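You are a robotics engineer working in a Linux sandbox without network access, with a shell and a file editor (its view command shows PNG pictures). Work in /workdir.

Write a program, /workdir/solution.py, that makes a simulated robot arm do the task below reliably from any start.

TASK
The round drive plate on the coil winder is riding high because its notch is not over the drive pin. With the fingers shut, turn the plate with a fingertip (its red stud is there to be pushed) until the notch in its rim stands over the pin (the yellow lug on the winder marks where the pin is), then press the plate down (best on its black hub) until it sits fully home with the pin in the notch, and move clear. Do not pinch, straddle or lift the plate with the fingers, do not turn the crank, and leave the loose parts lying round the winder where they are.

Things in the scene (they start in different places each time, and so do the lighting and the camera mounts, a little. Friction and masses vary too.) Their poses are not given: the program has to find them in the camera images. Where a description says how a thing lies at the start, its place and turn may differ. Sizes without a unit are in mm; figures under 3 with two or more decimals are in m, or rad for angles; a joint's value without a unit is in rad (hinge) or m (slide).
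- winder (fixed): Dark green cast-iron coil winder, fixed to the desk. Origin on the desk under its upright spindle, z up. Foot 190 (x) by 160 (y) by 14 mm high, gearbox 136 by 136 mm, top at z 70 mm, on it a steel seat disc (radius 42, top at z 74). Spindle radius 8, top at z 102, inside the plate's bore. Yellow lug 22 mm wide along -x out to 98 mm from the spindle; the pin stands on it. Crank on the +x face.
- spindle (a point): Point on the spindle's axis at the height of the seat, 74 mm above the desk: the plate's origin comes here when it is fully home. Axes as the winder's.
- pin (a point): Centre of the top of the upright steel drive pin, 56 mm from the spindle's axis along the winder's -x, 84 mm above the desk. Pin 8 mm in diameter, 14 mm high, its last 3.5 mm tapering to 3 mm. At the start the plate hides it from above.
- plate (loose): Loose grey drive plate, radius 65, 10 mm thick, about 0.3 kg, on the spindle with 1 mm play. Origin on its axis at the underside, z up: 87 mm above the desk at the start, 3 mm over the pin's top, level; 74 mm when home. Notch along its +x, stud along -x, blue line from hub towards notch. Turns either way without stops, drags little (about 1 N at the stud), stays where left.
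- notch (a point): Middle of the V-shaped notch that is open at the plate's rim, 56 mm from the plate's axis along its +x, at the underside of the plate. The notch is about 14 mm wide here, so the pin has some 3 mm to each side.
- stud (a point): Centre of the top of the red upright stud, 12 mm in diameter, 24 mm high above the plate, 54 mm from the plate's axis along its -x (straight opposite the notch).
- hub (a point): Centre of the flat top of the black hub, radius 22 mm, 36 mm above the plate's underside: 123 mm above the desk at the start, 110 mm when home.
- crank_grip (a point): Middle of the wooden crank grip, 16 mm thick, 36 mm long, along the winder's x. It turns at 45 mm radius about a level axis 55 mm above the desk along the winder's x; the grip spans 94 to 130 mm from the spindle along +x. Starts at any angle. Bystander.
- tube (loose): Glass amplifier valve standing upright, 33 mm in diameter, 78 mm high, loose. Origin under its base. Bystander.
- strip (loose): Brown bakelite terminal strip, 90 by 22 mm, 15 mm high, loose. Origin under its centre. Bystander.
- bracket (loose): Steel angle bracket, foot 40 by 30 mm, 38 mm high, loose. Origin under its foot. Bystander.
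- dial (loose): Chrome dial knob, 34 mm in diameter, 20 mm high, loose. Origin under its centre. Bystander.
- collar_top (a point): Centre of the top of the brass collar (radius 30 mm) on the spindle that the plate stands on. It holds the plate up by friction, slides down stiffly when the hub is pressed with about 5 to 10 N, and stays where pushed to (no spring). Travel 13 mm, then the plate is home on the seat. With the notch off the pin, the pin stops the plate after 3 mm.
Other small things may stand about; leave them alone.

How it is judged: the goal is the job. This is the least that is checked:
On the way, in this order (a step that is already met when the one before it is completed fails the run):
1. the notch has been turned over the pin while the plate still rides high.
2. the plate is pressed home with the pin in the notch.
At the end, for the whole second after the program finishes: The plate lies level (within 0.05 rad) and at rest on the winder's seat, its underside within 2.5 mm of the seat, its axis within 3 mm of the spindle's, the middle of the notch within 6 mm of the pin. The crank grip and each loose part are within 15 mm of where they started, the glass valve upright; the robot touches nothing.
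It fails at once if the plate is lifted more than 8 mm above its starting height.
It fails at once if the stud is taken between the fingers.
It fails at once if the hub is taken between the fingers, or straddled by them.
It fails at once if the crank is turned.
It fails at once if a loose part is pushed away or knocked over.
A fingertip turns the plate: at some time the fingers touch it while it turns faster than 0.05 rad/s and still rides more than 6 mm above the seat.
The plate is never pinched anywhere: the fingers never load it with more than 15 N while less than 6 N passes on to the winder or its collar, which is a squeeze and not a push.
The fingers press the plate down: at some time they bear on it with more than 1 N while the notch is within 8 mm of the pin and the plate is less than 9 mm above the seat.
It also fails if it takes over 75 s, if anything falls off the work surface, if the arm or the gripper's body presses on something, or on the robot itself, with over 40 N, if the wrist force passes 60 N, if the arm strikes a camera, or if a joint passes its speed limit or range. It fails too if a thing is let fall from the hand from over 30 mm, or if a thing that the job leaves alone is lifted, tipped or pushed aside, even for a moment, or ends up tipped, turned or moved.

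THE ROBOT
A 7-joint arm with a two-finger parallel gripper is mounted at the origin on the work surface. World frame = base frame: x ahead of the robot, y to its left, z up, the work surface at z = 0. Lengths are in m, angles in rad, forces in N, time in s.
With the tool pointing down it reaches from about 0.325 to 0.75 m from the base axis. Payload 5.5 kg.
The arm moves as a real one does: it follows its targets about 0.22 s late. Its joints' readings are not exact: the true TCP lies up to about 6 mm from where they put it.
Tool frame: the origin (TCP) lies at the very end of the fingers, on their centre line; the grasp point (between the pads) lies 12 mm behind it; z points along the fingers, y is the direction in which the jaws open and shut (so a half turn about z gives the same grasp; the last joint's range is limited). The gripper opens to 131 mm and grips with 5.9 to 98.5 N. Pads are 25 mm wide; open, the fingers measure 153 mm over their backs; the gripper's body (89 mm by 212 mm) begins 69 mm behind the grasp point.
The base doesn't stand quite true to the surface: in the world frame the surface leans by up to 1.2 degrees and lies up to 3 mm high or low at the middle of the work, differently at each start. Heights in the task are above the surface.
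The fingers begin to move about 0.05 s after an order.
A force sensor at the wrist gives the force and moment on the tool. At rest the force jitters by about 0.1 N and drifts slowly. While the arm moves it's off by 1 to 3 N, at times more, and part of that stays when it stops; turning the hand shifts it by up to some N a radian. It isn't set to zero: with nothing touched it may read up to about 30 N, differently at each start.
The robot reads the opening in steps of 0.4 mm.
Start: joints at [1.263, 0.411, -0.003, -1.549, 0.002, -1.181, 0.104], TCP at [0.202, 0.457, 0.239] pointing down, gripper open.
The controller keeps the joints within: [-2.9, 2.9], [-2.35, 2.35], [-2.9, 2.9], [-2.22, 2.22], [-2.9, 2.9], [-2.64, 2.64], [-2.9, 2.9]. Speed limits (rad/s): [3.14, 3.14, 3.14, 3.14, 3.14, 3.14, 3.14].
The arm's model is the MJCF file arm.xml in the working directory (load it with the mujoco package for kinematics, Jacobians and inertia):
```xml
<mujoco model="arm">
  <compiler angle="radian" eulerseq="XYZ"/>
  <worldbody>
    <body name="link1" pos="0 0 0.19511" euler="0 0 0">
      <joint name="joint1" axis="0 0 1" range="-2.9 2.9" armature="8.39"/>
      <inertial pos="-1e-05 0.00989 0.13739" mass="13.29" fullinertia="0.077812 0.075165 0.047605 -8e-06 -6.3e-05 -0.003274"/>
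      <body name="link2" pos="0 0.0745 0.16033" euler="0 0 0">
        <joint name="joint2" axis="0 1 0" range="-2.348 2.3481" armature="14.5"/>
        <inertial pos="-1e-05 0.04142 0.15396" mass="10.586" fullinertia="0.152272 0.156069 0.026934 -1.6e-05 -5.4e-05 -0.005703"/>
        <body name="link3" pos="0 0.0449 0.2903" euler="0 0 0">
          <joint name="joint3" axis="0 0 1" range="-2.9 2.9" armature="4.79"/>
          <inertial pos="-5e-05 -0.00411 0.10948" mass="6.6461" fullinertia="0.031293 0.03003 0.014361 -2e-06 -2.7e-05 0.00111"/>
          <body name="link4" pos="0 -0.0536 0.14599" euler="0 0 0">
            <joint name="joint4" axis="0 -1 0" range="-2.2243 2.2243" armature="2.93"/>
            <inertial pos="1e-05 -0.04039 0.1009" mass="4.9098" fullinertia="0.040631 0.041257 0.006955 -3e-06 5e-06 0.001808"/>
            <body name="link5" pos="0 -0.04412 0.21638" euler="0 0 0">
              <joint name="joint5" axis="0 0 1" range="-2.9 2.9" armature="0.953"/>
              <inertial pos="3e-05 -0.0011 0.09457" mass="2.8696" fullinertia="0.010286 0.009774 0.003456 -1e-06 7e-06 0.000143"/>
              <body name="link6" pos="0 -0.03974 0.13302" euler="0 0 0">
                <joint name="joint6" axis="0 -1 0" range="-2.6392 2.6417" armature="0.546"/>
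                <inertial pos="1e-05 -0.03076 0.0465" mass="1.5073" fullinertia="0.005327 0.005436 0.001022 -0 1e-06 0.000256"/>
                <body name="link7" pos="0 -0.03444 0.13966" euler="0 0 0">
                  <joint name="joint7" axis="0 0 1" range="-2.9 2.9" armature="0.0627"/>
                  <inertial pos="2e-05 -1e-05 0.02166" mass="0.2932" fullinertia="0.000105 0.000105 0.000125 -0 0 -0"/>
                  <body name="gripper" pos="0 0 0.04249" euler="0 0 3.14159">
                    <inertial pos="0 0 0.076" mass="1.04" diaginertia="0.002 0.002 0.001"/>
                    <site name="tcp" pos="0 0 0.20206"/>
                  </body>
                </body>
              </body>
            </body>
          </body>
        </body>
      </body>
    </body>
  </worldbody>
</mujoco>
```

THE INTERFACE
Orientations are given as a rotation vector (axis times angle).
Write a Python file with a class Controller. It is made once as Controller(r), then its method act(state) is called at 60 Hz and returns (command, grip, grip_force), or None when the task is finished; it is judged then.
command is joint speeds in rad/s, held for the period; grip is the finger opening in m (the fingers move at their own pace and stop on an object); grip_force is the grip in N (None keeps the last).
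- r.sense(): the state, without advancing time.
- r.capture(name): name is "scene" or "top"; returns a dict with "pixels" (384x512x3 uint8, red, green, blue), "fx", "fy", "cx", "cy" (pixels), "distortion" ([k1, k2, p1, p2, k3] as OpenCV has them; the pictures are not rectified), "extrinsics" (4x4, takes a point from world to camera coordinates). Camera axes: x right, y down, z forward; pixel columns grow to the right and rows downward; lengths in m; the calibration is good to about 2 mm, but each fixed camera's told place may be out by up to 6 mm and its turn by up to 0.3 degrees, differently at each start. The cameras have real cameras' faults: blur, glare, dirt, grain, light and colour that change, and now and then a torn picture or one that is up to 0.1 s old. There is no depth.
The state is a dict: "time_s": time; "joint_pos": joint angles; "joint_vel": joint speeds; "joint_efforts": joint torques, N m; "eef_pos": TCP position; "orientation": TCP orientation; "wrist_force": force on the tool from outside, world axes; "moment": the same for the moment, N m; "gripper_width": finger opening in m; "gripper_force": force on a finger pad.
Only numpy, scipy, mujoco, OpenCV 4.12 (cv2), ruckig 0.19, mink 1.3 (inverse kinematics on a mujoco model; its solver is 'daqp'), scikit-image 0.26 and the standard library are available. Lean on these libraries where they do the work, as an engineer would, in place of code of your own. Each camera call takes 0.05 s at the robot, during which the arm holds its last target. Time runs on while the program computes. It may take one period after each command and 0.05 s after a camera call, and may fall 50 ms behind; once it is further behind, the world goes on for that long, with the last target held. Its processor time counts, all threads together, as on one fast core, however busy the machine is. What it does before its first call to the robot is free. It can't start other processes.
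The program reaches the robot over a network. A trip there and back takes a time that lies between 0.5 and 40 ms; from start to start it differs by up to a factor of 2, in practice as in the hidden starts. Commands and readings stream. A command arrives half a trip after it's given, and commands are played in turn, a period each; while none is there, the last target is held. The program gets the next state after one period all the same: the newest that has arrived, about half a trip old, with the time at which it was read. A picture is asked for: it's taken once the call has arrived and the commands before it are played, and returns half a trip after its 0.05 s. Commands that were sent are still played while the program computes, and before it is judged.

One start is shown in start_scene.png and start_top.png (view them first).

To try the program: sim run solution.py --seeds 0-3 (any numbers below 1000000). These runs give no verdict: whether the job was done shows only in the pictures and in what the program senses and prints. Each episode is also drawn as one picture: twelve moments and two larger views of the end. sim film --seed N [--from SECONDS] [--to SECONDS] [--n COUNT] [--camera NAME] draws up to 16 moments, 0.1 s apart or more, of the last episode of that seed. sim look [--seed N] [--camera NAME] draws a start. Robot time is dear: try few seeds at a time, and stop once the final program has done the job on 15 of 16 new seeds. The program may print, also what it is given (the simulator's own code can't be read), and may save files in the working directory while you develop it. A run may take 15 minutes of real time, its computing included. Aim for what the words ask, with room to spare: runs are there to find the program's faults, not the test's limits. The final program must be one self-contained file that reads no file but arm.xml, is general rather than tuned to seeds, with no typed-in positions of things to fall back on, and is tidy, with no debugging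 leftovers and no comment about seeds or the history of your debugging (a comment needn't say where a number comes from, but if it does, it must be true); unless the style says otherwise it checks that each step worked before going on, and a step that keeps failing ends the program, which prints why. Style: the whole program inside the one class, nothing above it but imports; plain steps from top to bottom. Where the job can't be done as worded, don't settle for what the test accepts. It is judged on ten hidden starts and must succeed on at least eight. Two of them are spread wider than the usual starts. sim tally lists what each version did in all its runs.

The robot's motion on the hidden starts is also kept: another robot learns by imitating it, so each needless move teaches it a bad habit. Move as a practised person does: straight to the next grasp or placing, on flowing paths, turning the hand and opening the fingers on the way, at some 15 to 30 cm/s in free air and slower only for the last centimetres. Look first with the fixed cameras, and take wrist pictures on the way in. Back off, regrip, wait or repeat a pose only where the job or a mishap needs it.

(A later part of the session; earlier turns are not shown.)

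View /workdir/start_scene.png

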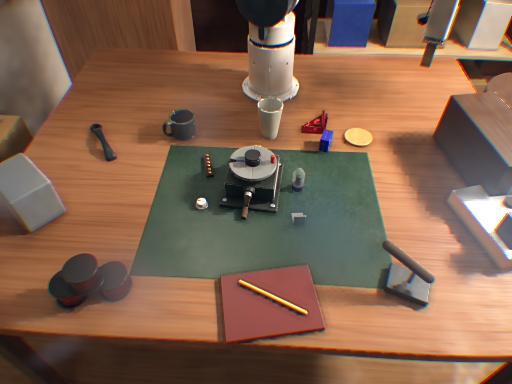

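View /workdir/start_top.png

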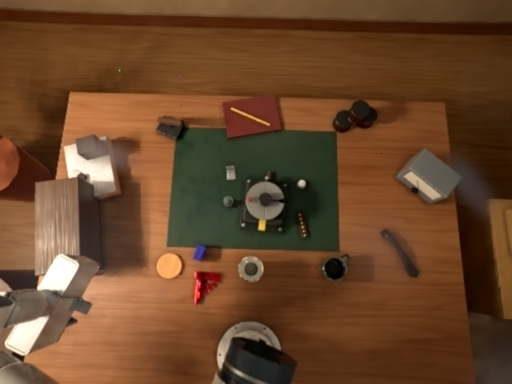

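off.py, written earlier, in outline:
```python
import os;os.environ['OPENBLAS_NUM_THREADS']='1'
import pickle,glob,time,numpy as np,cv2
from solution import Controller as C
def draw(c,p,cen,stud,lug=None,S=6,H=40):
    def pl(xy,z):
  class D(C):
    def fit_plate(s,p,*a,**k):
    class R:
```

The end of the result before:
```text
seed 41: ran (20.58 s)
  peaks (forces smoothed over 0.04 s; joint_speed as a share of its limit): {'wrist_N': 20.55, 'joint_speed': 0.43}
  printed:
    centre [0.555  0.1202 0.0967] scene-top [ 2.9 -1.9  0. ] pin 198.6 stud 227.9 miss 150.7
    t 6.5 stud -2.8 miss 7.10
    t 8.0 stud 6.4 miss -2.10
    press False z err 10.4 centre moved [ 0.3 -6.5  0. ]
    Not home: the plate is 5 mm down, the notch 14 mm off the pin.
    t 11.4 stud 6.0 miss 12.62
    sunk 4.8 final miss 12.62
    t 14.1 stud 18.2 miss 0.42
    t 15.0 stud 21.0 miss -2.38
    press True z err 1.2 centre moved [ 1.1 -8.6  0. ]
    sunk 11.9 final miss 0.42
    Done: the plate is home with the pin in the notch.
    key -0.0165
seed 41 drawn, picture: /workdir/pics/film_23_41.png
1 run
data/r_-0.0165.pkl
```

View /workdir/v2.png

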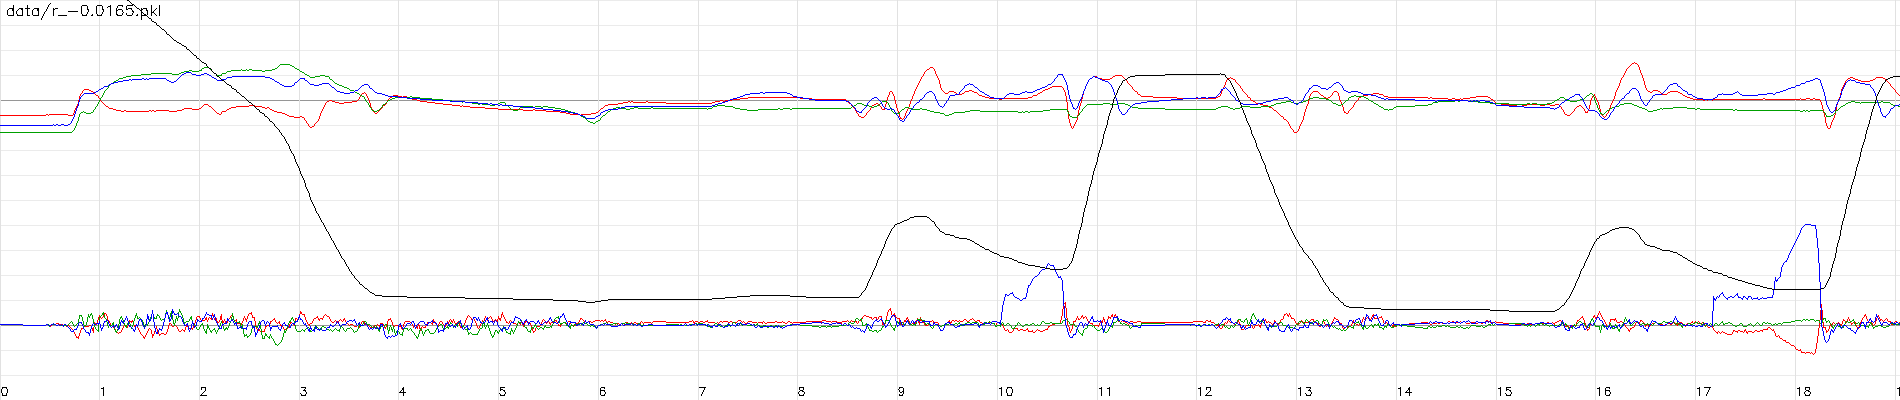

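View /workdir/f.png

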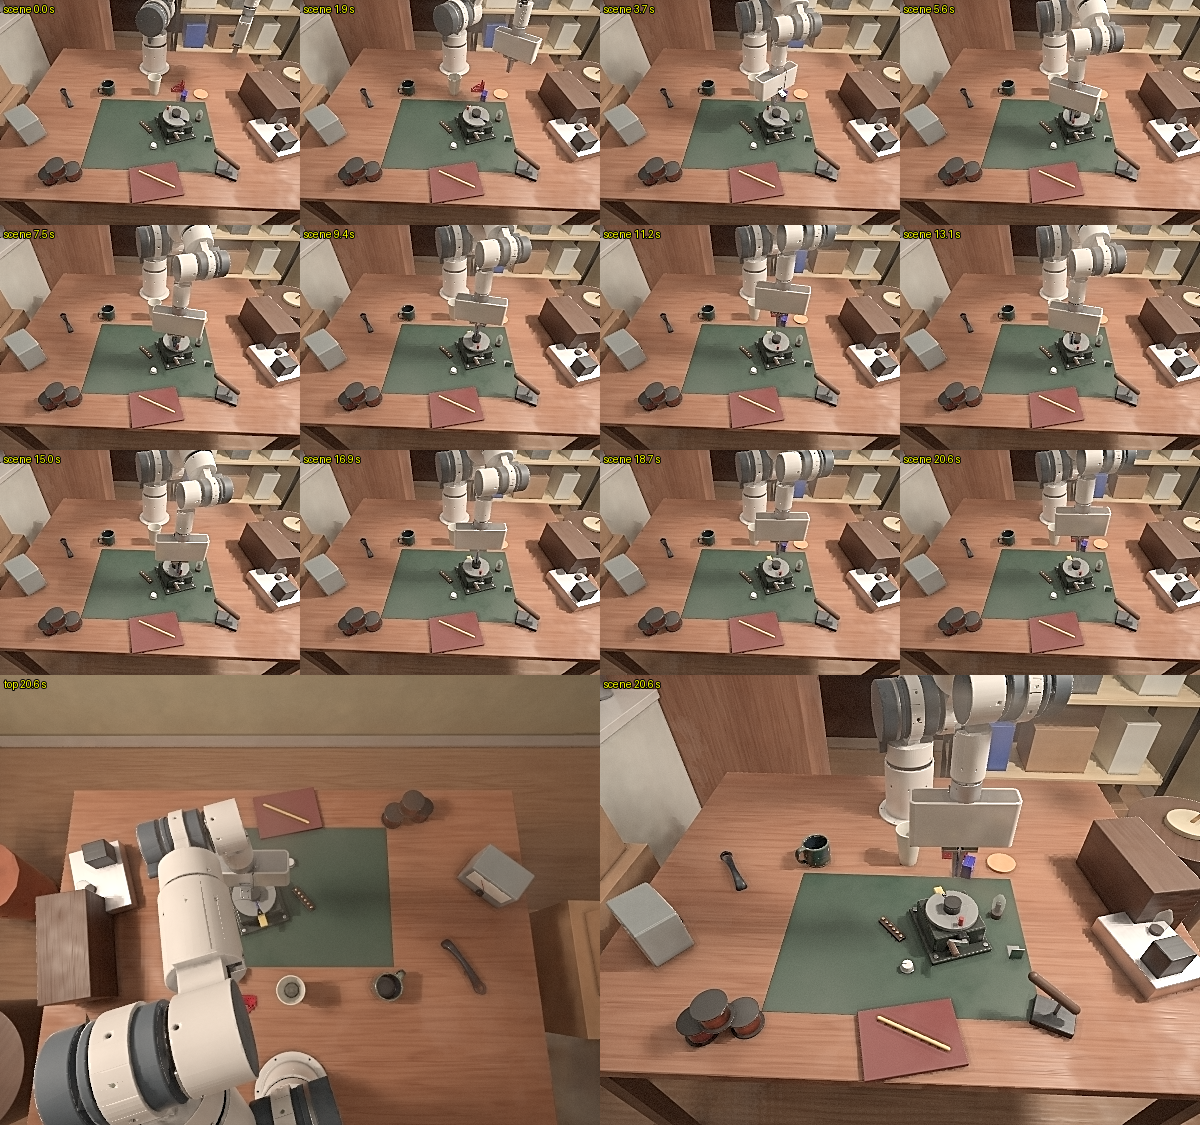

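```bash
cd /workdir; for s in $(seq 200 247); do sim look --seed $s --camera top; done | awk '{print $2}' > l.txt; cat > wide.py <<'E'
from off import *
rng=np.random.default_rng(0);W=[]
for i in range(150):
    c=C(None);c.state={'joint_pos':c.START_JOINTS};c.take_over_arm();c.sunk=0
    c.centre=np.r_[rng.uniform(.40,.66),rng.uniform(-.25,.25),.097];c.view_bearing=c.bearing(np.r_[1.25,0]-c.centre[:2])
    goal=rng.uniform(-.9,.9);way=rng.choice([-1,1]);miss=way*rng.uniform(.4,3.14);first=goal-miss-way*c.RUN_UP;last=goal-way*c.STOP_SHORT
    sw=c.plan_sweep(first,last,way,.011);e=v=q=0
    for u in c.follow(c.plan_approach(sw[0][0])+sw):
        v=max(v,abs(u).max());q=max(q,(abs(c.arm.q)/[2.9,2.35,2.9,2.22,2.9,2.64,2.9]).max());e=max(e,np.linalg.norm(c.arm.get_transform_frame_to_world('tcp','site').translation()-c.pose[:3]))
    b=np.linspace(first,last,40);sk=abs(c.wrap(2*(np.array([p[3] for p,_ in sw])-b))/2)[way*(b-first)>c.RUN_UP].max()
    W.append([e,v,q,sk,*c.centre[:2],goal,miss])
W=np.array(W)
for j in range(4):print(W[np.argsort(-W[:,j])[:3]])
p=pickle.load(open('data/r_0.0279.pkl','rb'))[1][0][0];ims=[];sc=[]
for f in open('l.txt'):
    p['pixels']=cv2.imread(f.strip())[...,::-1].astype(np.float32);sc.append(c.search_disc(p,(.54,0),(.27,.39))[1]);g=c.search_desk(p)
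    ims.append(draw(c,p,*c.fit_plate(p,*g),S=3) if g else cv2.resize(cv2.imread(f.strip()),(240,240)))
print(np.sort(sc)[:8]);cv2.imwrite('v.png',np.vstack([np.hstack(ims[i:i+8]) for i in range(0,48,8)]))
E
python3 wide.py; sed -n 1,260p solution.py
```

View /workdir/v.png

```text
[[ 0.0001  2.316   0.962   0.12    0.4042  0.129   0.023  -2.9457]
 [ 0.0001  2.1172  0.9617  0.3858  0.4226  0.1042  0.5205 -2.5898]
 [ 0.0001  2.3436  0.9504  0.3351  0.4508  0.2359  0.3081 -2.7048]]
[[ 0.0001  2.3436  0.9504  0.3351  0.4508  0.2359  0.3081 -2.7048]
 [ 0.0001  2.316   0.962   0.12    0.4042  0.129   0.023  -2.9457]
 [ 0.0001  2.1172  0.9617  0.3858  0.4226  0.1042  0.5205 -2.5898]]
[[ 0.0001  1.5305  0.9867  0.2333  0.4062 -0.1683  0.6902 -1.9257]
 [ 0.      1.4292  0.9856  0.3211  0.4031 -0.0085 -0.5711  2.8597]
 [ 0.0001  1.9309  0.9778  0.28    0.4047  0.04   -0.556  -3.073 ]]
[[ 0.      1.4885  0.9616  0.52    0.6309 -0.1371 -0.6758  2.006 ]
 [ 0.0001  1.5352  0.7186  0.52    0.5271  0.2382  0.4962 -1.1394]
 [ 0.0001  1.7184  0.8658  0.52    0.4211  0.1876  0.7951 -1.1175]]
[0.7137 0.7251 0.7457 0.747  0.7683 0.7699 0.7782 0.7828]
from collections import deque

import cv2
import mink
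import mujoco
import numpy as np
from scipy.ndimage import convolve1d, gaussian_filter1d
from scipy.optimize import least_squares
from scipy.special import expit


class Controller:
    """Turns the winder's drive plate by its stud until the notch is over the pin, then presses it home.

    A hand pose is (x, y, z, yaw) with the fingers shut and pointing down.
    A bearing is an angle about the spindle, counted from the world's x axis.
    """

    DT = 1 / 60

    # The parts. Heights are above the desk, with the plate riding high.
    PLATE_R, PLATE_TOP, PLATE_THICK = 0.065, 0.097, 0.010
    HUB_R, HUB_HEIGHT = 0.022, 0.026
    STUD_R, STUD_ORBIT, STUD_HEIGHT = 0.006, 0.054, 0.024
    NOTCH_ORBIT = 0.056
    LUG_TOP, LUG_END, LUG_HALF = 0.070, 0.098, 0.011
    TRAVEL = 0.013
    PLAY_LAG = 0.032  # rad by which the notch trails the pushed stud as the plate slides in its play

    # The robot.
    START_JOINTS = np.array([1.263, 0.411, -0.003, -1.549, 0.002, -1.181, 0.104])
    GRIP_FORCE = 15.0
    FINGER_HALF = 0.009  # half the shut fingers' thickness where they meet the stud
    WRIST_RANGE = 2.75
    LOST_MOTION = np.array([6, 8, 7, 7, 2, 5, 4]) * 1e-3  # rad lost to friction when a joint reverses

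    # The plan.
    PUSH_HEIGHT = 0.011  # fingertip over the plate while it pushes the stud
    CLEAR_HEIGHT = 0.044  # fingertip over the plate while it crosses the stud or the hub
    RUN_UP = 0.34  # rad behind the stud where the fingertip comes down
    STOP_SHORT = 0.24  # rad before the goal where the turn is measured
    ALIGNED = 0.035  # rad between notch and pin that count as lined up (2 mm)
    TOUCH_FORCE = 3.0
    BUMP_FORCE = 10.0
    STOP_FORCES = (4.0, 9.0)  # N above the collar's sliding force that end the first and the second press

    def __init__(self, r):
        self.robot = r
        model = mujoco.MjModel.from_xml_path("arm.xml")
        self.arm = mink.Configuration(model)
        self.side_offset = self.arm.get_transform_frame_to_world("tcp", "site").translation()[1]
        self.hand_task = mink.FrameTask("tcp", "site", position_cost=1.0, orientation_cost=0.5)
        self.elbow_task = mink.PostureTask(model, cost=[0, 0, 0.3, 0, 0, 0, 0])
        self.forces = deque(maxlen=20)
        self.slack = np.zeros(7)
        self.lead = np.zeros(7)
        self.steps = self.run()

    def act(self, state):
        self.state = state
        self.forces.append(np.array(state["wrist_force"]))
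        try:
            return next(self.steps), 0.0, self.GRIP_FORCE
        except StopIteration:
            return None

    # ------------------------------------------------------------------ the job

    def run(self):
        try:
            self.find_winder()
            self.take_over_arm()
            for stop_force in self.STOP_FORCES:
                yield from self.turn_plate()
                felt_home = yield from self.press_plate(stop_force)
                yield from self.move_clear()
                if self.check_home(felt_home):
                    print("Done: the plate is home with the pin in the notch.")
                    return
            raise RuntimeError("the plate does not go home when pressed")
        except RuntimeError as why:
            print(f"Gave up: {why}.")
            if self.state["eef_pos"][2] < self.PLATE_TOP + 1.5 * self.CLEAR_HEIGHT:
                yield from self.move_clear()

    def find_winder(self):
        """Step 1: find the spindle and the bearings of the stud and the pin with both cameras."""
        for _ in range(4):
            top, scene = self.photograph("top"), self.photograph("scene")
            guess = self.search_desk(top)
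            if guess is None:
                continue
            from_top, stud, self.pin = self.fit_plate(top, *guess)
            centre = self.search_disc(scene, from_top[:2], (0.03, 0.03))[0]
            from_scene, scene_stud, _ = self.fit_plate(scene, centre, stud)
            if np.linalg.norm(from_top - from_scene) < 0.035 and abs(self.wrap(stud - scene_stud)) < 0.12:
                break
        else:
            raise RuntimeError("the two cameras do not show the same plate and lug")
        self.centre = self.triangulate([(top, from_top), (scene, from_scene)])
        self.seen_centre = from_scene
        self.view_bearing = self.bearing(self.eye(scene) - from_scene)
        self.stud = stud
        self.miss = self.wrap(self.pin + np.pi - stud)
        self.sunk = 0.0
        self.pushed_way = 0.0
        self.touched = False

    def take_over_arm(self):
        """Begin at the arm's own target: the start pose, from which the readings stray a little."""
        readings = np.array(self.state["joint_pos"])
        joints = np.clip(self.START_JOINTS, readings - 0.01, readings + 0.01)
        self.arm.update(joints)
        self.elbow_task.set_target(joints)
        hand = self.arm.get_transform_frame_to_world("tcp", "site")
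        self.pose = np.r_[hand.translation(), joints[0] - joints[6]]

    def turn_plate(self):
        """Step 2: sweep the stud most of the way, measure, and push it the rest."""
        height, run_up = self.PUSH_HEIGHT, self.RUN_UP
        for _ in range(4):
            if abs(self.miss) < self.ALIGNED:
                return
            way = np.sign(self.miss)
            goal = self.view_bearing + self.wrap(self.stud + self.miss - self.view_bearing)
            first = goal - self.miss - way * run_up
            last = goal - way * self.STOP_SHORT * (0.3 if self.touched else 1.0)
            sweep = self.plan_sweep(first, last, way, height)
            if (yield from self.follow(self.plan_approach(sweep[0][0]) + sweep, self.bumped)):
                print("The fingertip bumped into something; coming in again.")
                on_stud = self.state["eef_pos"][2] - self.level(height) > 0.006
                height, run_up = (height, run_up + 0.15) if on_stud else (height + 0.004, run_up)
                above = np.r_[self.state["eef_pos"][:2], self.level(self.CLEAR_HEIGHT), self.pose[3]]
                yield from self.follow([(above, 0.25)], blend=0.15)
            elif (yield from self.finish_turn(last, way)):
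                continue  # lined up, or past the pin and to be pushed back
            else:
                print("The fingertip lost the stud; coming in again.")
                height -= 0.003
            yield from self.move_clear()
            if not self.measure_turn():
                raise RuntimeError("the stud cannot be seen")
        if abs(self.miss) >= self.ALIGNED:
            raise RuntimeError("the notch could not be brought over the pin")

    def finish_turn(self, pushed_to, way):
        """Push on by what the camera says is missing. False if the stud is not at the fingertip."""
        self.pushed_way = way
        for _ in range(6):
            yield from self.settle()
            if not self.measure_turn():
                return False
            ahead = self.wrap(self.stud - pushed_to)
            if abs(ahead) > 0.4:
                return False
            if way * self.miss < self.ALIGNED:
                # Where the stud really met the fingertip tells where the spindle is for the arm.
                self.centre[:2] += self.STUD_ORBIT * (self.unit(pushed_to) - self.unit(self.stud))
                self.touched = True
                return True
            step = self.STUD_ORBIT * (self.unit(self.stud + self.miss) - self.unit(self.stud))
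            pushed_to += self.miss
            if (yield from self.follow([(self.pose + np.r_[step, 0, 0], 0.03)], self.bumped)):
                return False
        return False

    def press_plate(self, stop_force):
        """Step 3: press on the hub until it resists. True if it went down by its whole travel."""
        def over_hub(height):
            return np.r_[self.centre[:2], self.level(height), self.pose[3]]

        unloaded, loads = deque(maxlen=20), []

        def touching():
            if np.linalg.norm(self.state["eef_pos"][:2] - self.centre[:2]) > 0.012:
                return self.bumped()
            unloaded.append(self.forces[-1][2])
            near = self.state["eef_pos"][2] < self.level(self.HUB_HEIGHT + 0.009)
            load = min(self.forces[-1][2], self.forces[-2][2]) - np.median(unloaded)
            return load > (self.TOUCH_FORCE if near else self.BUMP_FORCE)

        def resisting():
            loads.append(self.forces[-1][2])
            sliding = min(np.median(loads[:12]), np.median(unloaded) + self.BUMP_FORCE)
            return min(loads[-2:]) > sliding + stop_force

        left = self.TRAVEL - self.sunk
        deepest = over_hub(self.HUB_HEIGHT - left - 0.018)
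        path = self.plan_lift() + [(over_hub(self.CLEAR_HEIGHT), 0.15),
                                   (over_hub(self.HUB_HEIGHT + 0.011), 0.05), (deepest, 0.016)]
        if not (yield from self.follow(path, touching)):
            raise RuntimeError("the fingertip did not meet the hub")
        contact = self.state["eef_pos"][2]
        nearly_home = np.r_[self.pose[:2], min(self.pose[2], contact - left + 0.001), self.pose[3]]
        path = [(nearly_home, 0.012), (deepest, 0.004)]
        stopped = yield from self.follow(path, resisting, blend=0.1)
        return stopped and contact - self.state["eef_pos"][2] > left - 0.002

    def move_clear(self):
        """Step 4: rise straight up, far enough for the scene camera to see the whole plate."""
        above = np.r_[self.pose[:2], self.centre[2] + 0.10, self.pose[3]]
        yield from self.follow([(above, 0.15)], blend=0.2)
        yield from self.settle()

    def check_home(self, felt_home):
        """Step 5: the plate is home if the wrist felt it seat and the camera shows it down and lined up."""
        picture = self.photograph("scene")
        centre = self.search_disc(picture, self.seen_centre[:2], (0.03, 0.03))[0]
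        centre, stud, _ = self.fit_plate(picture, centre, self.stud)
        off_pin = self.NOTCH_ORBIT * abs(self.wrap(self.pin + np.pi - stud))
        eye = self.eye(picture)
        farther = np.linalg.norm((self.seen_centre - eye)[:2]) / np.linalg.norm((centre - eye)[:2])
        self.sunk = np.clip((farther - 1) * (eye[2] - centre[2]), 0, self.TRAVEL)
        if felt_home and self.sunk > 0.7 * self.TRAVEL and off_pin < 0.005:
            return True
        print(f"Not home: the plate is {1000 * self.sunk:.0f} mm down, the notch {1000 * off_pin:.0f} mm off the pin.")
        if not self.measure_turn():
            raise RuntimeError("the stud cannot be seen")
        return False

    # ------------------------------------------------------------------ paths: lists of (pose, speed)

    def plan_sweep(self, first, last, way, height):
        """The arc on which the back of a finger carries the stud between two bearings."""
        # At the end the hand is turned a little, so that it does not hide the stud from the scene camera.
        radial = last + way * self.STOP_SHORT / 2
        open_view = self.view_bearing + way * np.clip(way * (radial - self.view_bearing), -0.5, -0.05)
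        bearings = np.linspace(first, last, 40)
        yaws = np.linspace(first, radial + np.clip(open_view - radial, -0.4, 0.4), 40)

        # Either finger will do: take the one that suits the last joint's range.
        x, y = (self.centre[:2] + self.STUD_ORBIT * self.unit(bearings)).T
        base = np.arctan2(y, x) - np.arcsin(self.side_offset / np.hypot(x, y))
        flip = min((0.0, np.pi, -np.pi), key=lambda f: max(np.abs(yaws + f - base).max(), self.WRIST_RANGE + 0.65))
        yaws = np.clip(yaws + flip, base - self.WRIST_RANGE, base + self.WRIST_RANGE)

        path = []
        for bearing, yaw in zip(bearings, yaws):
            behind = (self.STUD_R + self.FINGER_HALF) * self.unit(yaw - flip - way * np.pi / 2)
            tip = self.centre[:2] + self.STUD_ORBIT * self.unit(bearing) + behind
            path.append((np.r_[tip, self.level(height), yaw], 0.065))
        return path

    def plan_approach(self, pose):
        """Across to above a pose, curving down towards it."""
        path = self.plan_lift()
        above = np.r_[pose[:2], self.level(self.CLEAR_HEIGHT), pose[3]]
        back = self.pose[:2] - pose[:2]
        if np.linalg.norm(back) > 0.15:
            path.append((above + np.r_[0.025 * back / np.linalg.norm(back), 0.03, 0], 0.28))
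        return path + [(above, 0.14)]

    def plan_lift(self):
        """Away from the stud and up, if the fingertip is down beside it."""
        if self.pose[2] > self.level(self.STUD_HEIGHT):
            return []
        away = self.unit(self.bearing(self.pose[:2] - self.centre[:2] - self.STUD_ORBIT * self.unit(self.stud)))
        off = self.pose + np.r_[0.004 * away, 0.006, 0]
        return [(off, 0.06), (np.r_[off[:2], self.level(self.CLEAR_HEIGHT), off[3]], 0.12)]
```

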